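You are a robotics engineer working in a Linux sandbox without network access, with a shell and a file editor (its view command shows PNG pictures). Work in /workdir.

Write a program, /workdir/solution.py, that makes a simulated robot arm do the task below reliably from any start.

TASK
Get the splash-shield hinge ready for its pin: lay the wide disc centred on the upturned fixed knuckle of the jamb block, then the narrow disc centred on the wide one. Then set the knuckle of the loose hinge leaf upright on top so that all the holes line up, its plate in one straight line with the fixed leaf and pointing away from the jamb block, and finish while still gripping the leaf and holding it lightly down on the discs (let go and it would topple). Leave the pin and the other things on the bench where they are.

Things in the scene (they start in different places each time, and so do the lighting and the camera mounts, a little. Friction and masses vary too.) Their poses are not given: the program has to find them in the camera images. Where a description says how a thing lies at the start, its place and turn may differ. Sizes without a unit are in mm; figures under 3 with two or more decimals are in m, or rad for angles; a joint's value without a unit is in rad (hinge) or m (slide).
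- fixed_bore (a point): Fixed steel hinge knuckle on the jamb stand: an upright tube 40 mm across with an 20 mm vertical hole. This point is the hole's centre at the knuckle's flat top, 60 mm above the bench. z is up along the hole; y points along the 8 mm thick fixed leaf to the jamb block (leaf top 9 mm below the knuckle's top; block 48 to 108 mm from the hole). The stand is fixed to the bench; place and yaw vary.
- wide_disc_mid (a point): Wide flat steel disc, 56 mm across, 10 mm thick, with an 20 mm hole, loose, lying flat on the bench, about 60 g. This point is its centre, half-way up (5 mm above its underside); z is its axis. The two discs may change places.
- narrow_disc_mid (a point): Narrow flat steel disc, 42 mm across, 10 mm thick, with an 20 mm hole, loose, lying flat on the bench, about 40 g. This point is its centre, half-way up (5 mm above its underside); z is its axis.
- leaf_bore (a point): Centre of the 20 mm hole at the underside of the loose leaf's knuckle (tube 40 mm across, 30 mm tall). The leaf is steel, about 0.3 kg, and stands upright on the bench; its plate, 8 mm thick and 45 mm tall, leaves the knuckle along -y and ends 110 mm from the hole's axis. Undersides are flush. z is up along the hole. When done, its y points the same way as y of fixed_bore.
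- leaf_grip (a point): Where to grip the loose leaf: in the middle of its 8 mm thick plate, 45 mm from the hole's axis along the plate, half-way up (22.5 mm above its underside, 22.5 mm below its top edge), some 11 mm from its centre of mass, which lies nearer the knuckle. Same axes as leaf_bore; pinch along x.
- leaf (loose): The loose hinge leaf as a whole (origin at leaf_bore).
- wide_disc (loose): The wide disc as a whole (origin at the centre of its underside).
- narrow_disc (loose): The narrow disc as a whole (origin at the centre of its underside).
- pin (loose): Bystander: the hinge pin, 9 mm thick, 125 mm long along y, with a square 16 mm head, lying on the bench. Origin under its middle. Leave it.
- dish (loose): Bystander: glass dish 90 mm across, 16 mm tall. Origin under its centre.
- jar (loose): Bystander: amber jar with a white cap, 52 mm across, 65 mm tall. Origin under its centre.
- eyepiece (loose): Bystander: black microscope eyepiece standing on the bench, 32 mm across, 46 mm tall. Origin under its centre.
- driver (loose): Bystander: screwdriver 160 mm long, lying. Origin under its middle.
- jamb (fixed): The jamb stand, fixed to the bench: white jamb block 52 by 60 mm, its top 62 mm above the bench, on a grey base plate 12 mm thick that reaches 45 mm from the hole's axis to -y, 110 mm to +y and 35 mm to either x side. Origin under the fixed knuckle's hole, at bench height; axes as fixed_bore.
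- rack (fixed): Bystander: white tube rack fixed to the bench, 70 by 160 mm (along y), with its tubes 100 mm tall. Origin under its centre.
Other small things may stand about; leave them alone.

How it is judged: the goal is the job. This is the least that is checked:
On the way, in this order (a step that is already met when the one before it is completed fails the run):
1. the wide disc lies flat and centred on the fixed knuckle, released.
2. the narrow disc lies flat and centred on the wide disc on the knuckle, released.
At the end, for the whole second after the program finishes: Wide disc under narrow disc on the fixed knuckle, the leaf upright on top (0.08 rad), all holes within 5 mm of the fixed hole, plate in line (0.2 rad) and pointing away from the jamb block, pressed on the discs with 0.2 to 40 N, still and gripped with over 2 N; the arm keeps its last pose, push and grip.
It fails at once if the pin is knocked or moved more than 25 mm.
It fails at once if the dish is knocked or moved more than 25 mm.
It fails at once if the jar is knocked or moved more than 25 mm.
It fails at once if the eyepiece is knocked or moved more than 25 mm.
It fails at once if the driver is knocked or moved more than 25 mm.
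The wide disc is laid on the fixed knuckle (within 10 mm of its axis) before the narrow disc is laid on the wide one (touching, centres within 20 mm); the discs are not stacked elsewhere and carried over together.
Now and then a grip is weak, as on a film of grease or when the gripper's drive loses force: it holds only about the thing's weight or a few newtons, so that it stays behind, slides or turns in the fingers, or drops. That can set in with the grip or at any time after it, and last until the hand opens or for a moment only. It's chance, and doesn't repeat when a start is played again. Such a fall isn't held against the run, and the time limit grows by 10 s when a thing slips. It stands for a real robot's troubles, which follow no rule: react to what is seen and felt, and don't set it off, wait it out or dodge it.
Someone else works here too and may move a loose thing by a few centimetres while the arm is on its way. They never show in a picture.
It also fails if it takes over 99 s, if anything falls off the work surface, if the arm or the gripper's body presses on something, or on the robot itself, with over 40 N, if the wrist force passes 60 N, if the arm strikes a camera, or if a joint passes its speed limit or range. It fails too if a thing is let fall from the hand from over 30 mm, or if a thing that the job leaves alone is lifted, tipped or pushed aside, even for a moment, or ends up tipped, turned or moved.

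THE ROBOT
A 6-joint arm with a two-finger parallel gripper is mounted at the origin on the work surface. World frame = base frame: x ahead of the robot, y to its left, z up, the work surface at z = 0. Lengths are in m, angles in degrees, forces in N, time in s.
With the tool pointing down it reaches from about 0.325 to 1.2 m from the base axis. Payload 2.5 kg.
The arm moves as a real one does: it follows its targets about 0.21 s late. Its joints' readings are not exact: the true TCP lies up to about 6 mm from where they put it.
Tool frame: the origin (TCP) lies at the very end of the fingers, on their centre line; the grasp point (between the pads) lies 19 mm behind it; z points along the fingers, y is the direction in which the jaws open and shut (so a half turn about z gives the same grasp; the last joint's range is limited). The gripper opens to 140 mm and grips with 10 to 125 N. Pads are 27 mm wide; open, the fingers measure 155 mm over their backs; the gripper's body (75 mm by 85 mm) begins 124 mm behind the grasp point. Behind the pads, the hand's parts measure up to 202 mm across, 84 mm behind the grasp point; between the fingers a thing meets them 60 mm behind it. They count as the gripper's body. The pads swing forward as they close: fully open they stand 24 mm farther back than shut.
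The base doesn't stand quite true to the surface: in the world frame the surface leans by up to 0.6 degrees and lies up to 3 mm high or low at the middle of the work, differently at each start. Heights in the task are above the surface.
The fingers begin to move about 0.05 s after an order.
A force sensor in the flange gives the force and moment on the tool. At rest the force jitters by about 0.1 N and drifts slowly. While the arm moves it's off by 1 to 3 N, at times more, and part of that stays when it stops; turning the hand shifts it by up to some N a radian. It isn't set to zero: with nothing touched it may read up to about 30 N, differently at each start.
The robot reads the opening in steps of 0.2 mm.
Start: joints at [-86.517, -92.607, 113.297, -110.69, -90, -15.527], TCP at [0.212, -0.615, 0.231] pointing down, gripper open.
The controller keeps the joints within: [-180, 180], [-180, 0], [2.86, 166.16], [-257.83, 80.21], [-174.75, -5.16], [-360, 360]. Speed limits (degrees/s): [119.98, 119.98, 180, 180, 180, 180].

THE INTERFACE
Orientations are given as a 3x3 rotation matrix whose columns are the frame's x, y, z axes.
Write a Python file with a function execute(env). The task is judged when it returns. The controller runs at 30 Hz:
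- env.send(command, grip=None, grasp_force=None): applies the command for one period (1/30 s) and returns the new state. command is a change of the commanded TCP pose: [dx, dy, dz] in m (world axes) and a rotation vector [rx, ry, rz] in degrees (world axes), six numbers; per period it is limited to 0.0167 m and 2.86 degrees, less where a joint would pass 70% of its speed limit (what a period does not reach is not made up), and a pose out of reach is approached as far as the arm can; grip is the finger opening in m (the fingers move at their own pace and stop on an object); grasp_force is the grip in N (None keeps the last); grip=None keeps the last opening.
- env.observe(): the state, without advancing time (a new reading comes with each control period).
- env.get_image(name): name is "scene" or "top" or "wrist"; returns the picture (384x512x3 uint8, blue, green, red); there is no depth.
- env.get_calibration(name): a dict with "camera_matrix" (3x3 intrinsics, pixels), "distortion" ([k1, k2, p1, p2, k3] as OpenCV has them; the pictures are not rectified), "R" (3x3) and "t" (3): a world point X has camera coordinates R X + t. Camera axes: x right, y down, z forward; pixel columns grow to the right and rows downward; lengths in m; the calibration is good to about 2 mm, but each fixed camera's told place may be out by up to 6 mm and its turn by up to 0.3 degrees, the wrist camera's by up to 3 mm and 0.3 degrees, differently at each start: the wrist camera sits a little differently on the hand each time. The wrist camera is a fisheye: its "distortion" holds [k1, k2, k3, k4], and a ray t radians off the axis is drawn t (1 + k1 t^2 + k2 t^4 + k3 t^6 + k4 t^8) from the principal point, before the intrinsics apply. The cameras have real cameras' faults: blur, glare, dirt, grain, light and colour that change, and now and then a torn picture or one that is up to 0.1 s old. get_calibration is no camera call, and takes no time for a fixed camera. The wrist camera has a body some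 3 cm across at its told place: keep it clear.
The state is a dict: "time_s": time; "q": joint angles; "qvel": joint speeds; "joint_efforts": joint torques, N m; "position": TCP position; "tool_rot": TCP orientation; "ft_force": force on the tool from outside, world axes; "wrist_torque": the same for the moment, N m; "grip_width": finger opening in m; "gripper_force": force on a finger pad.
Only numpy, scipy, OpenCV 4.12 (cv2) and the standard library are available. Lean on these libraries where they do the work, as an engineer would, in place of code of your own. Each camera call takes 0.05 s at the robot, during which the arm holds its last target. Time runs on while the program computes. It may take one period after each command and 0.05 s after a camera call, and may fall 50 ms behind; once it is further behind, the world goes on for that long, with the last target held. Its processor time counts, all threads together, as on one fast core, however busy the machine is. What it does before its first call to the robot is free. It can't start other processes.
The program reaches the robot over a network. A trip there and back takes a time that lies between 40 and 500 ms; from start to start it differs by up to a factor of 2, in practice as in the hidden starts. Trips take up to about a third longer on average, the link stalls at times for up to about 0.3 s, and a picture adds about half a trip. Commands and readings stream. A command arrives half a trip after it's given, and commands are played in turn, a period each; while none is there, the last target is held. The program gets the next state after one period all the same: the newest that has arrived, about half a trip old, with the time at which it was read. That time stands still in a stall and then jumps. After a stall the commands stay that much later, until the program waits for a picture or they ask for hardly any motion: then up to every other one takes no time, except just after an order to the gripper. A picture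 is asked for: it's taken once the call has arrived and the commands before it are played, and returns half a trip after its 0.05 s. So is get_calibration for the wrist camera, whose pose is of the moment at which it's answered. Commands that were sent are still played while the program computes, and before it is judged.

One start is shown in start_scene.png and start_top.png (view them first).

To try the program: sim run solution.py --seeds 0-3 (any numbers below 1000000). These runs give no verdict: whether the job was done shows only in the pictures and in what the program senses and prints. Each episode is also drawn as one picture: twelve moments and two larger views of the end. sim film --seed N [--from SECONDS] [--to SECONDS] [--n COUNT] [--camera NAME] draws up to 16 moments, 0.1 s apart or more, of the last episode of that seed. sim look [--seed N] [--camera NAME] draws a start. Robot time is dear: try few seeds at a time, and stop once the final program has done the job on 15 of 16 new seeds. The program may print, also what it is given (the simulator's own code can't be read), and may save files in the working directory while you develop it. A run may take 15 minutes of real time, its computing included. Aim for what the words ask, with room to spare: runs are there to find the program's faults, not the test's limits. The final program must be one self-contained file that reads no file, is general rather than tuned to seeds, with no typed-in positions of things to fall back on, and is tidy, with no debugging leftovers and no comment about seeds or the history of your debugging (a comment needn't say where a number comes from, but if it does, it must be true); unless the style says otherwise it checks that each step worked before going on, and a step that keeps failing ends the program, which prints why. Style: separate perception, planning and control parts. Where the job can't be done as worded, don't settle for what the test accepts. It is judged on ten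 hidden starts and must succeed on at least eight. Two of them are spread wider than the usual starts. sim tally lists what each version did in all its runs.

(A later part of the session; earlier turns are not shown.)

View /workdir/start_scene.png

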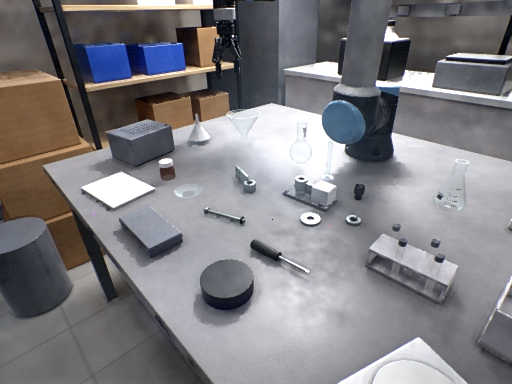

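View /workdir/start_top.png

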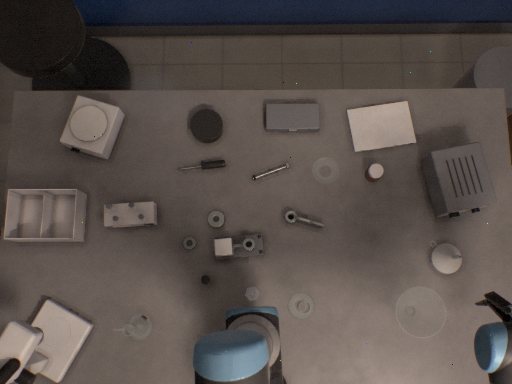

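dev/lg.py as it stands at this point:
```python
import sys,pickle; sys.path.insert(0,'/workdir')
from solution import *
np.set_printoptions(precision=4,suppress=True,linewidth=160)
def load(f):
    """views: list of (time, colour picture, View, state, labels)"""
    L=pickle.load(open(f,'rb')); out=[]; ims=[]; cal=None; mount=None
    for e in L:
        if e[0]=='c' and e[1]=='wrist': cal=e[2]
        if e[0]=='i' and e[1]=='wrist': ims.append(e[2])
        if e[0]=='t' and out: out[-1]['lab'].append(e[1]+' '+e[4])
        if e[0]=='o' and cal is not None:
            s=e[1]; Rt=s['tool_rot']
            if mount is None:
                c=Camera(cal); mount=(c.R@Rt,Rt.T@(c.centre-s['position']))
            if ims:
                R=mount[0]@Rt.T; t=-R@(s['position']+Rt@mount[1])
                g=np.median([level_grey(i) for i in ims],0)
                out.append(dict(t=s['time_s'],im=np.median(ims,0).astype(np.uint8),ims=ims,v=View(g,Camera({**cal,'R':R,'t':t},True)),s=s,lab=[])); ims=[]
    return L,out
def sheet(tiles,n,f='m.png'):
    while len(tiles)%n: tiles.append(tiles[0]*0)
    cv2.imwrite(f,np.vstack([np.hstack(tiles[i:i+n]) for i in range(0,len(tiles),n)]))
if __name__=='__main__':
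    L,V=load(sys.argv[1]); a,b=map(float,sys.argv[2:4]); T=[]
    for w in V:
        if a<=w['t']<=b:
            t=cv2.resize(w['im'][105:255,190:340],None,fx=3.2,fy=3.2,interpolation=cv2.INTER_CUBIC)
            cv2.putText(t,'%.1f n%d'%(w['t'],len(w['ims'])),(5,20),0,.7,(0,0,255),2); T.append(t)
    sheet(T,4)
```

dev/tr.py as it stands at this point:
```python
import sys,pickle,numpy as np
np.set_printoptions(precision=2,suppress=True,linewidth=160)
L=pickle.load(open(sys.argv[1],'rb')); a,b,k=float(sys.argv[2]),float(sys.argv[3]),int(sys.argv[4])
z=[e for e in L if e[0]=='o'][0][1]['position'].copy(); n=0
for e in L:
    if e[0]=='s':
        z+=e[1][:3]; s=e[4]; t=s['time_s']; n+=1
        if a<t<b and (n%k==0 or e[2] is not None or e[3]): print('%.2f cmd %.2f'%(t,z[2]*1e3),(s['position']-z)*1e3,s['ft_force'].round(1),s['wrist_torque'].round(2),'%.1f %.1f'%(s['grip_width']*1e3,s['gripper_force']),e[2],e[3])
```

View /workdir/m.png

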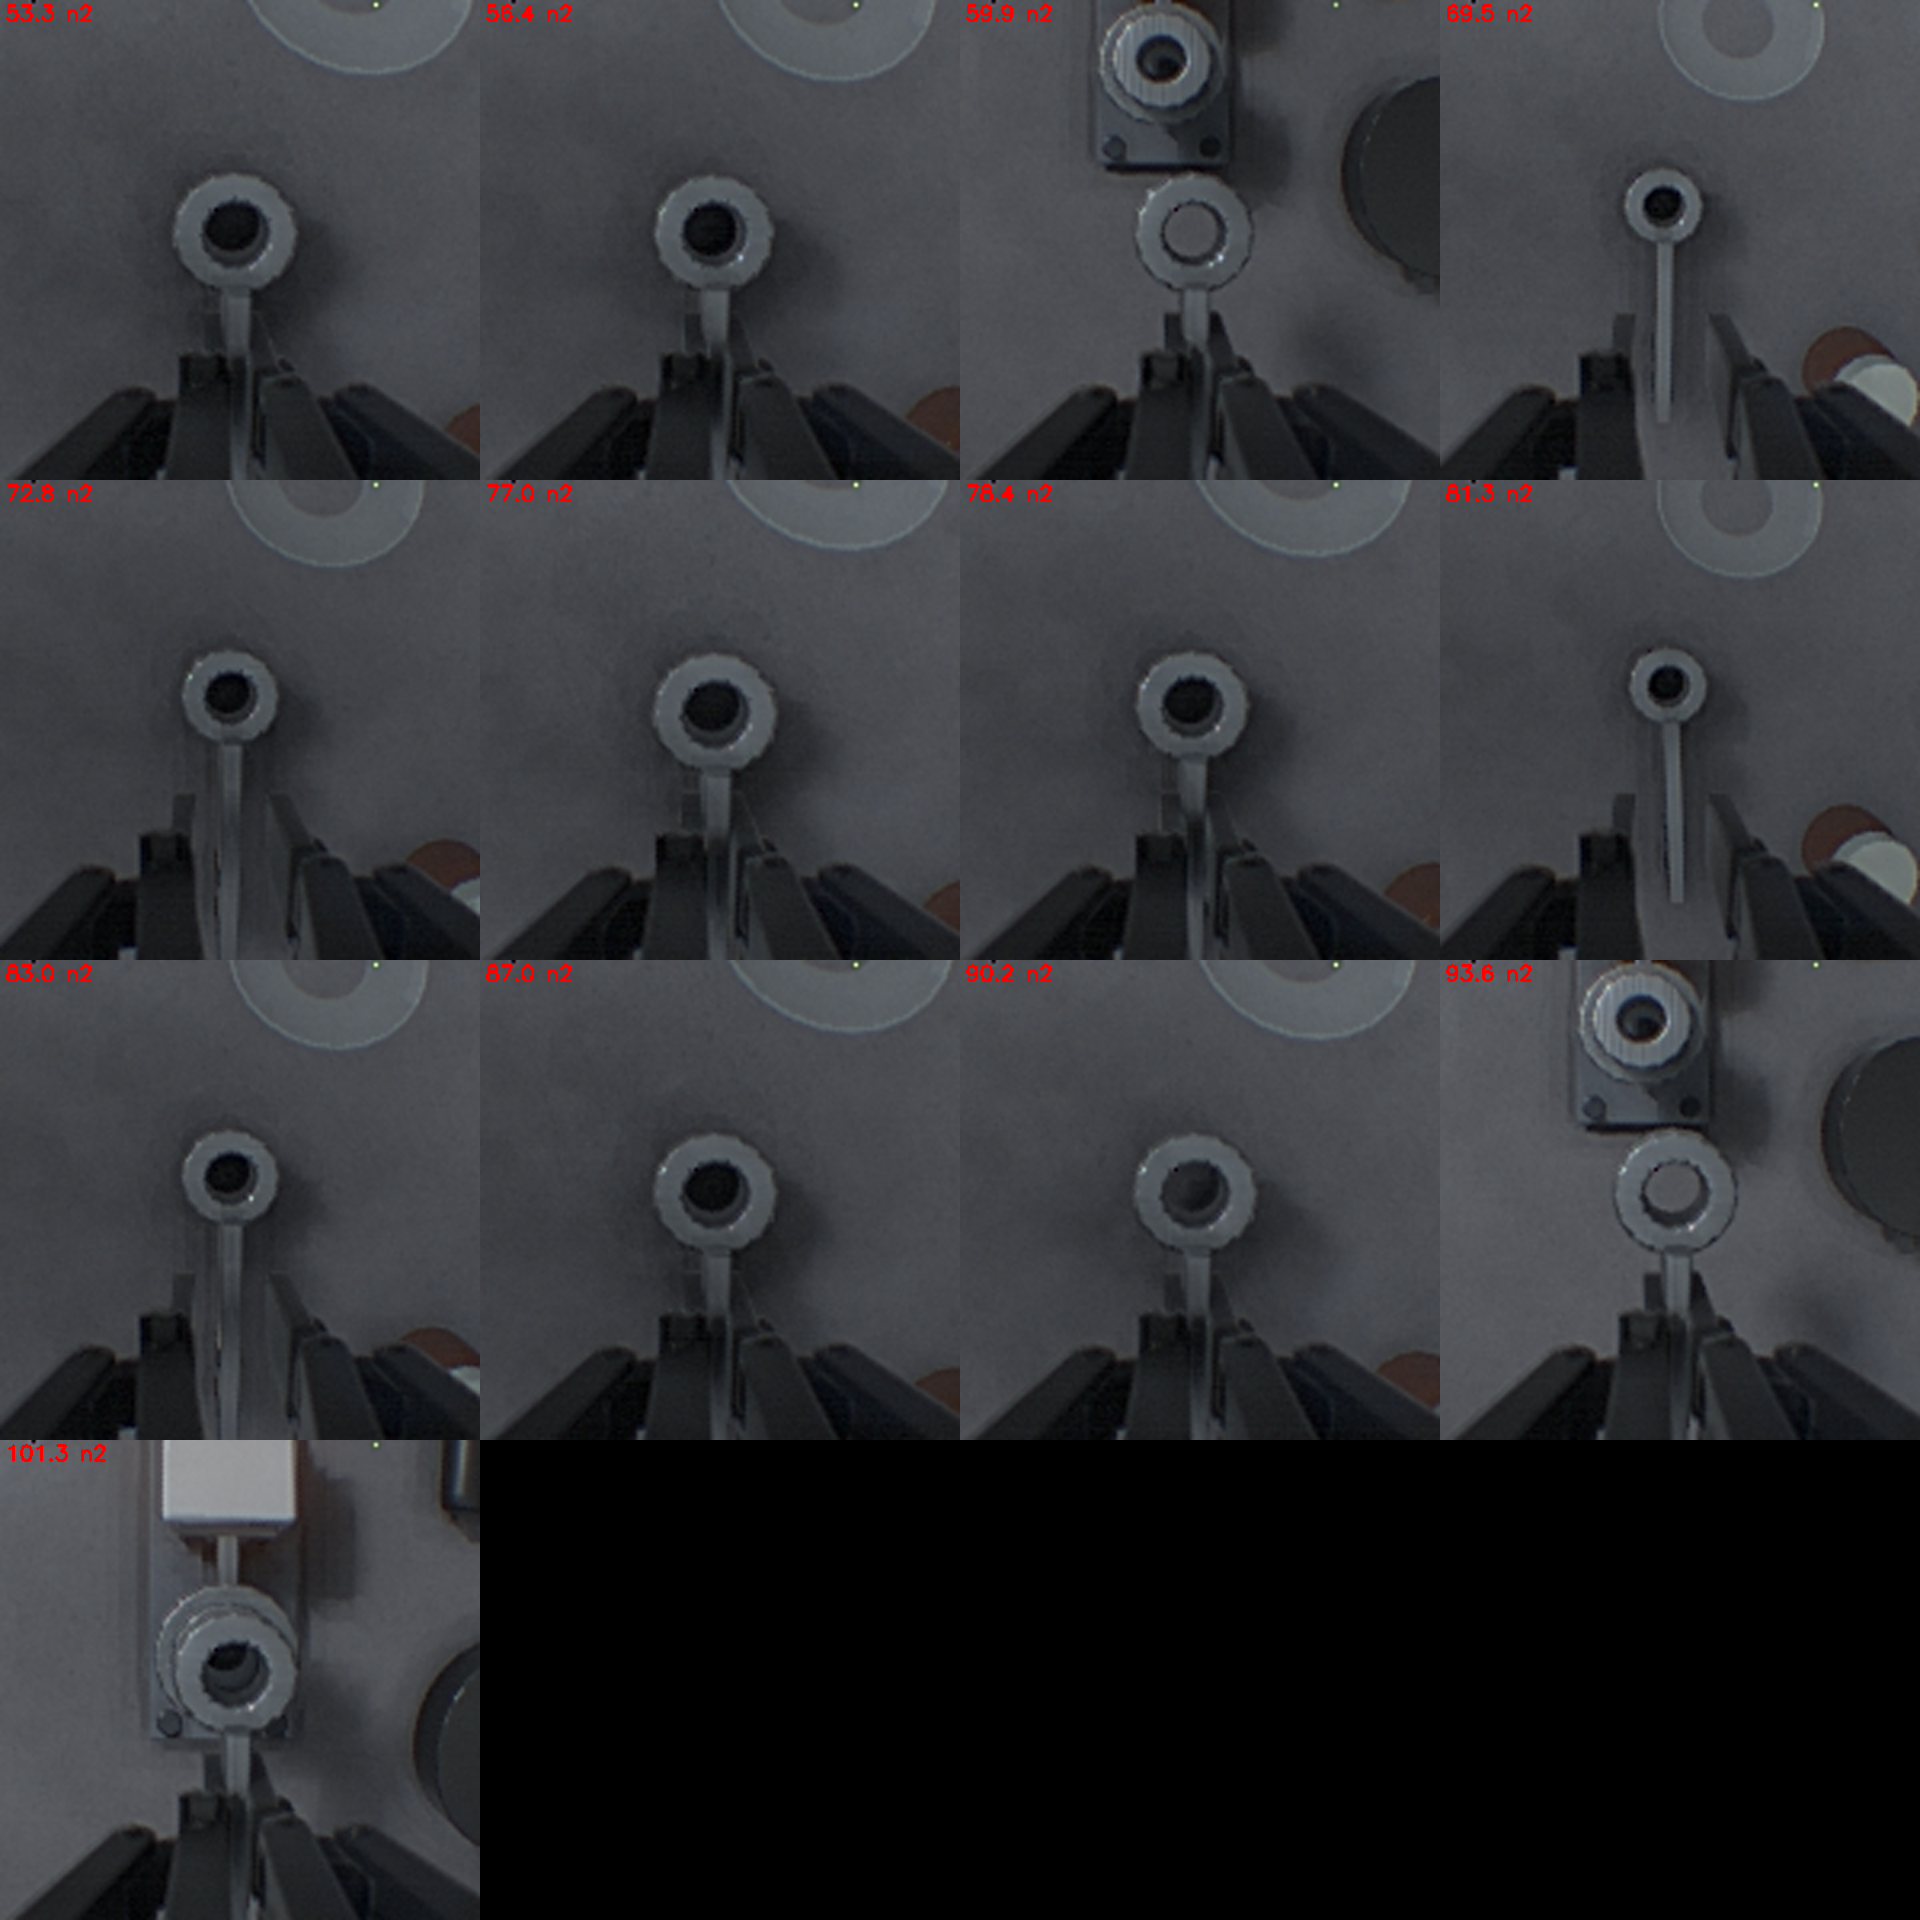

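```bash
cd /workdir; cat > dev/t6.py <<'E'
from lg import *
for f in sys.argv[1:]:
    L,V=load('dev/d/run_%s.pk'%f); print(f)
    for w in V:
        s=w['s']
        if s['grip_width']>0.012: continue
        v=w['v']; p=s['position']; yaw=np.arctan2(s['tool_rot'][1,0],s['tool_rot'][0,0])
        g=np.r_[p[:2]+turn([.045,0],yaw),p[2]-.0043,yaw-np.pi/2]
        print('%.1f'%w['t'],end=' ')
        for E in (IN_HAND['leaf'],join(rim_edge(KNUCKLE_RADIUS,.03,(-65,245)))):
            m=v.fit(IN_HAND['leaf'],g,.009)
            for i in range(3): m=v.refine(E,m.pose,POSITION)
            print(turn(m.pose[:2]-p[:2],-yaw).round(4)*1e3,'dz %.1f sc %.2f'%((m.pose[2]-g[2])*1e3,m.score),end=' | ')
        print(round(s['gripper_force']))
E
python3 dev/t6.py 2174624 2175549 2174684; python3 dev/tr.py dev/d/run_2174624.pk 55.5 58 2;python3 dev/tr.py dev/d/run_2175549.pk 98 101 3
```

```text
2174624
45.9 [44.5 -0.8] dz -3.8 sc 0.80 | [44.3 -0.9] dz -6.7 sc 0.72 | 78
48.9 [44.8 -0.8] dz -3.1 sc 0.76 | [44.3 -0.9] dz -7.5 sc 0.68 | 78
51.5 [45.9  0.1] dz 5.1 sc 0.72 | [45.4 -0.5] dz -2.1 sc 0.74 | 78
58.1 [44.8 -0.3] dz -1.1 sc 0.77 | [44.3 -0.8] dz -5.8 sc 0.69 | 79
2175549
53.3 [44.8  2.4] dz -1.8 sc 0.91 | [44.6  2.4] dz -4.5 sc 0.90 | 78
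56.4 [43.8  2.5] dz -9.2 sc 0.90 | [43.7  2.5] dz -11.0 sc 0.88 | 81
59.9 [44.4  2.6] dz -8.4 sc 0.77 | [44.1  2.4] dz -13.5 sc 0.79 | 81
77.0 [44.7  2.5] dz -1.5 sc 0.91 | [44.5  2.4] dz -4.3 sc 0.89 | 8
78.4 [44.7  2.4] dz -22.0 sc 0.91 | [44.5  2.4] dz -24.7 sc 0.89 | 8
87.0 [44.6  2.4] dz -2.0 sc 0.90 | [44.4  2.3] dz -5.0 sc 0.88 | 78
90.2 [44.7  2.5] dz -2.0 sc 0.88 | [44.3  2.3] dz -5.8 sc 0.86 | 78
93.6 [45.5  2.6] dz 0.8 sc 0.81 | [45.3  2.3] dz -5.2 sc 0.83 | 78
101.3 [44.5  2.4] dz -2.6 sc 0.83 | [44.3  2.1] dz -6.1 sc 0.79 | 79
2174684
49.7 [44.8 -0.8] dz -1.6 sc 0.80 | [44.7 -0.8] dz -4.0 sc 0.70 | 80
52.9 [45.  -0.8] dz -0.0 sc 0.76 | [44.6 -0.9] dz -2.2 sc 0.65 | 79
55.9 [46.1  0.1] dz 6.8 sc 0.78 | [45.7 -0.3] dz 4.7 sc 0.75 | 79
63.9 [44.9 -0.6] dz 0.0 sc 0.65 | [44.2 -1.1] dz -3.3 sc 0.52 | 80
55.57 cmd 85.65 [-0.32  0.02  0.53] [  0.2   0.9 -23.9] [-0.11 -0.12  0.01] 6.0 77.8 None None
55.62 cmd 85.49 [-0.32  0.03  0.51] [  0.1   0.3 -23.8] [-0.13 -0.12 -0.  ] 6.0 77.8 None None
55.69 cmd 85.25 [-0.32  0.02  0.54] [ -0.1   0.3 -23.5] [-0.13 -0.12  0.01] 6.0 77.8 None None
55.76 cmd 85.05 [-0.33  0.02  0.53] [  0.2   0.1 -23.6] [-0.14 -0.1   0.  ] 6.0 77.8 None None
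55.83 cmd 84.87 [-0.28  0.02  0.56] [ -0.4  -0.1 -21.8] [-0.14  0.07  0.02] 6.0 78.1 None None
55.90 cmd 85.60 [-0.15  0.   -0.28] [ -1.2   0.3 -19.4] [-0.1   0.27  0.04] 6.0 78.4 None None
55.97 cmd 85.60 [-0.03 -0.01 -0.35] [ -2.2  -0.4 -17.5] [-0.09  0.43  0.03] 6.0 78.6 None None
56.03 cmd 85.60 [ 0.03 -0.01 -0.33] [ -1.5   0.2 -17.9] [0.04 0.38 0.07] 6.0 78.5 None None
56.10 cmd 85.60 [-0.02  0.02 -0.26] [ -0.6   0.6 -20.7] [0.08 0.01 0.02] 6.0 78.2 None None
56.16 cmd 85.60 [-0.06  0.04 -0.21] [ -0.1   0.5 -21.7] [ 0.09 -0.17 -0.01] 6.0 78.1 None None
56.23 cmd 85.60 [-0.11  0.04 -0.18] [ -0.1   0.  -22.8] [ 0.   -0.22 -0.  ] 6.0 78.0 None None
56.30 cmd 85.60 [-0.13  0.03 -0.17] [ -0.2   0.1 -23.2] [-0.02 -0.22 -0.03] 6.0 78.0 None None
56.36 cmd 85.60 [-0.14  0.03 -0.16] [  0.1   0.2 -22.8] [-0.04 -0.19 -0.01] 6.0 78.0 None None
56.43 cmd 85.36 [-0.15  0.02  0.09] [  0.    0.1 -22.9] [-0.04 -0.21 -0.01] 6.0 78.0 None None
56.49 cmd 85.36 [-0.16  0.03  0.09] [  0.1   0.  -22.9] [-0.06 -0.2   0.  ] 6.0 78.0 None None
56.57 cmd 85.36 [-0.13  0.01  0.05] [ -0.4  -0.2 -21.5] [-0.1  -0.02  0.01] 6.0 78.1 None None
56.62 cmd 85.36 [-0.11  0.01  0.02] [ -0.8  -0.2 -20.7] [-0.12  0.11  0.01] 6.0 78.2 None None
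56.70 cmd 85.36 [-0.09 -0.    0.  ] [ -1.3  -0.1 -20. ] [-0.11  0.17  0.02] 6.0 78.3 None None
56.77 cmd 85.36 [-0.09 -0.02 -0.01] [ -1.1  -0.4 -19.9] [-0.14  0.22  0.04] 6.0 78.3 None None
56.83 cmd 85.36 [-0.07 -0.01 -0.01] [ -1.4  -0.2 -19.6] [-0.14  0.23  0.03] 6.0 78.3 None None
56.89 cmd 85.23 [-0.07 -0.01  0.11] [ -1.8  -0.  -19.8] [-0.14  0.23  0.02] 6.0 78.3 None None
56.97 cmd 85.23 [-0.07 -0.01  0.11] [ -1.4  -0.  -19.4] [-0.15  0.24  0.03] 6.0 78.3 None None
57.02 cmd 85.23 [-0.06 -0.01  0.1 ] [ -1.5  -0.1 -19.3] [-0.16  0.28  0.02] 6.0 78.4 None None
57.09 cmd 85.23 [-0.06 -0.02  0.07] [ -1.9  -0.3 -18.6] [-0.14  0.34  0.04] 6.0 78.4 None None
57.17 cmd 85.23 [-0.02 -0.03  0.07] [ -1.4  -0.4 -18.7] [-0.14  0.35  0.05] 6.0 78.5 None None
57.23 cmd 85.23 [-0.01 -0.02  0.06] [ -1.6  -0.2 -17.9] [-0.13  0.37  0.04] 6.0 78.5 None None
57.29 cmd 85.23 [-0.01 -0.02  0.06] [ -1.5  -0.3 -18.1] [-0.15  0.4   0.05] 6.0 78.5 None None
57.36 cmd 85.23 [-0.01 -0.03  0.06] [ -1.7  -0.5 -18.4] [-0.14  0.39  0.05] 6.0 78.5 None None
57.43 cmd 85.16 [-0.01 -0.02  0.13] [ -1.8   0.1 -18.2] [-0.14  0.41  0.06] 6.0 78.5 None None
57.49 cmd 85.16 [-0.01 -0.02  0.12] [ -1.8  -0.3 -18.4] [-0.13  0.4   0.05] 6.0 78.5 None None
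57.56 cmd 85.16 [ 0.01 -0.02  0.11] [ -1.9  -0.3 -17.9] [-0.14  0.43  0.03] 6.0 78.5 None None
57.63 cmd 85.16 [ 0.01 -0.02  0.11] [ -2.   -0.3 -17.7] [-0.14  0.45  0.04] 6.0 78.6 None None
57.69 cmd 85.16 [ 0.03 -0.03  0.1 ] [ -2.1  -0.6 -17.4] [-0.14  0.45  0.06] 6.0 78.6 None None
57.76 cmd 85.16 [ 0.03 -0.03  0.1 ] [ -2.   -0.4 -17.7] [-0.13  0.45  0.06] 6.0 78.6 None None
57.83 cmd 85.16 [ 0.04 -0.03  0.11] [ -2.2  -0.4 -17.3] [-0.13  0.47  0.06] 6.0 78.6 None None
98.06 cmd 81.74 [-0.28  0.01  0.51] [-3.5 -4.1 -7.6] [-0.15  0.05  0.06] 6.0 77.8 None None
98.16 cmd 81.49 [-0.27  0.01  0.51] [-3.3 -4.5 -7.5] [-0.14  0.05  0.06] 6.0 77.8 None None
98.26 cmd 81.22 [-0.28  0.01  0.52] [-3.7 -4.3 -6.7] [-0.16  0.13  0.07] 6.0 77.8 None None
98.36 cmd 81.05 [-0.16  0.01  0.57] [-3.8 -4.6 -4.5] [-0.11  0.33  0.07] 6.0 78.2 None None
98.46 cmd 81.87 [-0.05 -0.   -0.37] [-4.6 -5.  -2.5] [-0.1   0.52  0.1 ] 6.0 78.4 None None
98.56 cmd 81.87 [ 0.05 -0.   -0.39] [-4.8 -4.4 -2.2] [0.01 0.57 0.09] 6.0 78.6 None None
98.66 cmd 81.87 [-0.02  0.03 -0.25] [-3.8 -4.2 -5. ] [0.01 0.2  0.07] 6.0 78.2 None None
98.76 cmd 81.87 [-0.09  0.03 -0.2 ] [-3.4 -4.4 -6.3] [-0.01  0.02  0.05] 6.0 78.0 None None
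98.86 cmd 81.87 [-0.11  0.02 -0.17] [-3.6 -4.6 -6.7] [-0.06 -0.    0.04] 6.0 78.0 None None
98.96 cmd 81.64 [-0.14  0.02  0.07] [-3.6 -4.6 -6.5] [-0.07 -0.    0.05] 6.0 78.0 None None
99.06 cmd 81.64 [-0.13  0.01  0.07] [-3.6 -4.7 -6.7] [-0.09  0.02  0.06] 6.0 78.0 None None
99.16 cmd 81.64 [-0.11  0.    0.01] [-3.7 -5.1 -5.3] [-0.13  0.23  0.08] 6.0 78.0 None None
99.26 cmd 81.64 [-0.09 -0.01 -0.01] [-4.3 -4.7 -4.7] [-0.14  0.3   0.08] 6.0 78.2 None None
99.36 cmd 81.64 [-0.08 -0.01 -0.02] [-4.1 -4.7 -4.6] [-0.13  0.34  0.08] 6.0 78.2 None None
99.46 cmd 81.48 [-0.09 -0.    0.14] [-4.4 -5.  -4.8] [-0.13  0.34  0.07] 6.0 78.2 None None
99.56 cmd 81.48 [-0.06 -0.    0.14] [-4.5 -4.9 -4.8] [-0.14  0.35  0.08] 6.0 78.2 None None
99.66 cmd 81.48 [-0.05 -0.01  0.09] [-4.6 -4.7 -3.9] [-0.14  0.41  0.09] 6.0 78.3 None None
99.76 cmd 81.48 [-0.03 -0.01  0.07] [-4.5 -5.1 -3.5] [-0.13  0.48  0.09] 6.0 78.4 None None
99.86 cmd 81.48 [-0.02 -0.    0.07] [-4.7 -5.1 -3.7] [-0.14  0.49  0.1 ] 6.0 78.4 None None
99.96 cmd 81.35 [-0.02 -0.02  0.19] [-4.7 -5.1 -3.4] [-0.12  0.5   0.1 ] 6.0 78.4 None None
100.06 cmd 81.35 [-0.01 -0.01  0.18] [-4.6 -4.9 -3.6] [-0.15  0.52  0.11] 6.0 78.4 None None
100.16 cmd 81.35 [ 0.01 -0.    0.15] [-4.7 -5.  -3.1] [-0.1   0.52  0.1 ] 6.0 78.4 None None
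100.26 cmd 81.35 [ 0.03 -0.01  0.14] [-4.7 -4.7 -2.8] [-0.1   0.54  0.1 ] 6.0 78.5 None None
100.36 cmd 81.35 [ 0.04 -0.    0.13] [-4.8 -5.  -2.6] [-0.1   0.57  0.09] 6.0 78.5 None None
100.46 cmd 81.26 [ 0.05 -0.01  0.23] [-4.7 -4.9 -2.5] [-0.1   0.58  0.1 ] 6.0 78.5 None None
100.56 cmd 81.26 [ 0.05 -0.01  0.22] [-5.  -4.9 -2.4] [-0.12  0.58  0.11] 6.0 78.5 None None
100.66 cmd 81.26 [ 0.07 -0.02  0.21] [-5.  -5.2 -2. ] [-0.11  0.65  0.1 ] 6.0 78.6 None None
100.76 cmd 81.26 [ 0.09 -0.    0.2 ] [-5.1 -4.9 -2.2] [-0.09  0.61  0.12] 6.0 78.6 None None
100.86 cmd 81.26 [ 0.1  -0.01  0.2 ] [-5.  -4.9 -1.8] [-0.09  0.63  0.12] 6.0 78.6 None None
```

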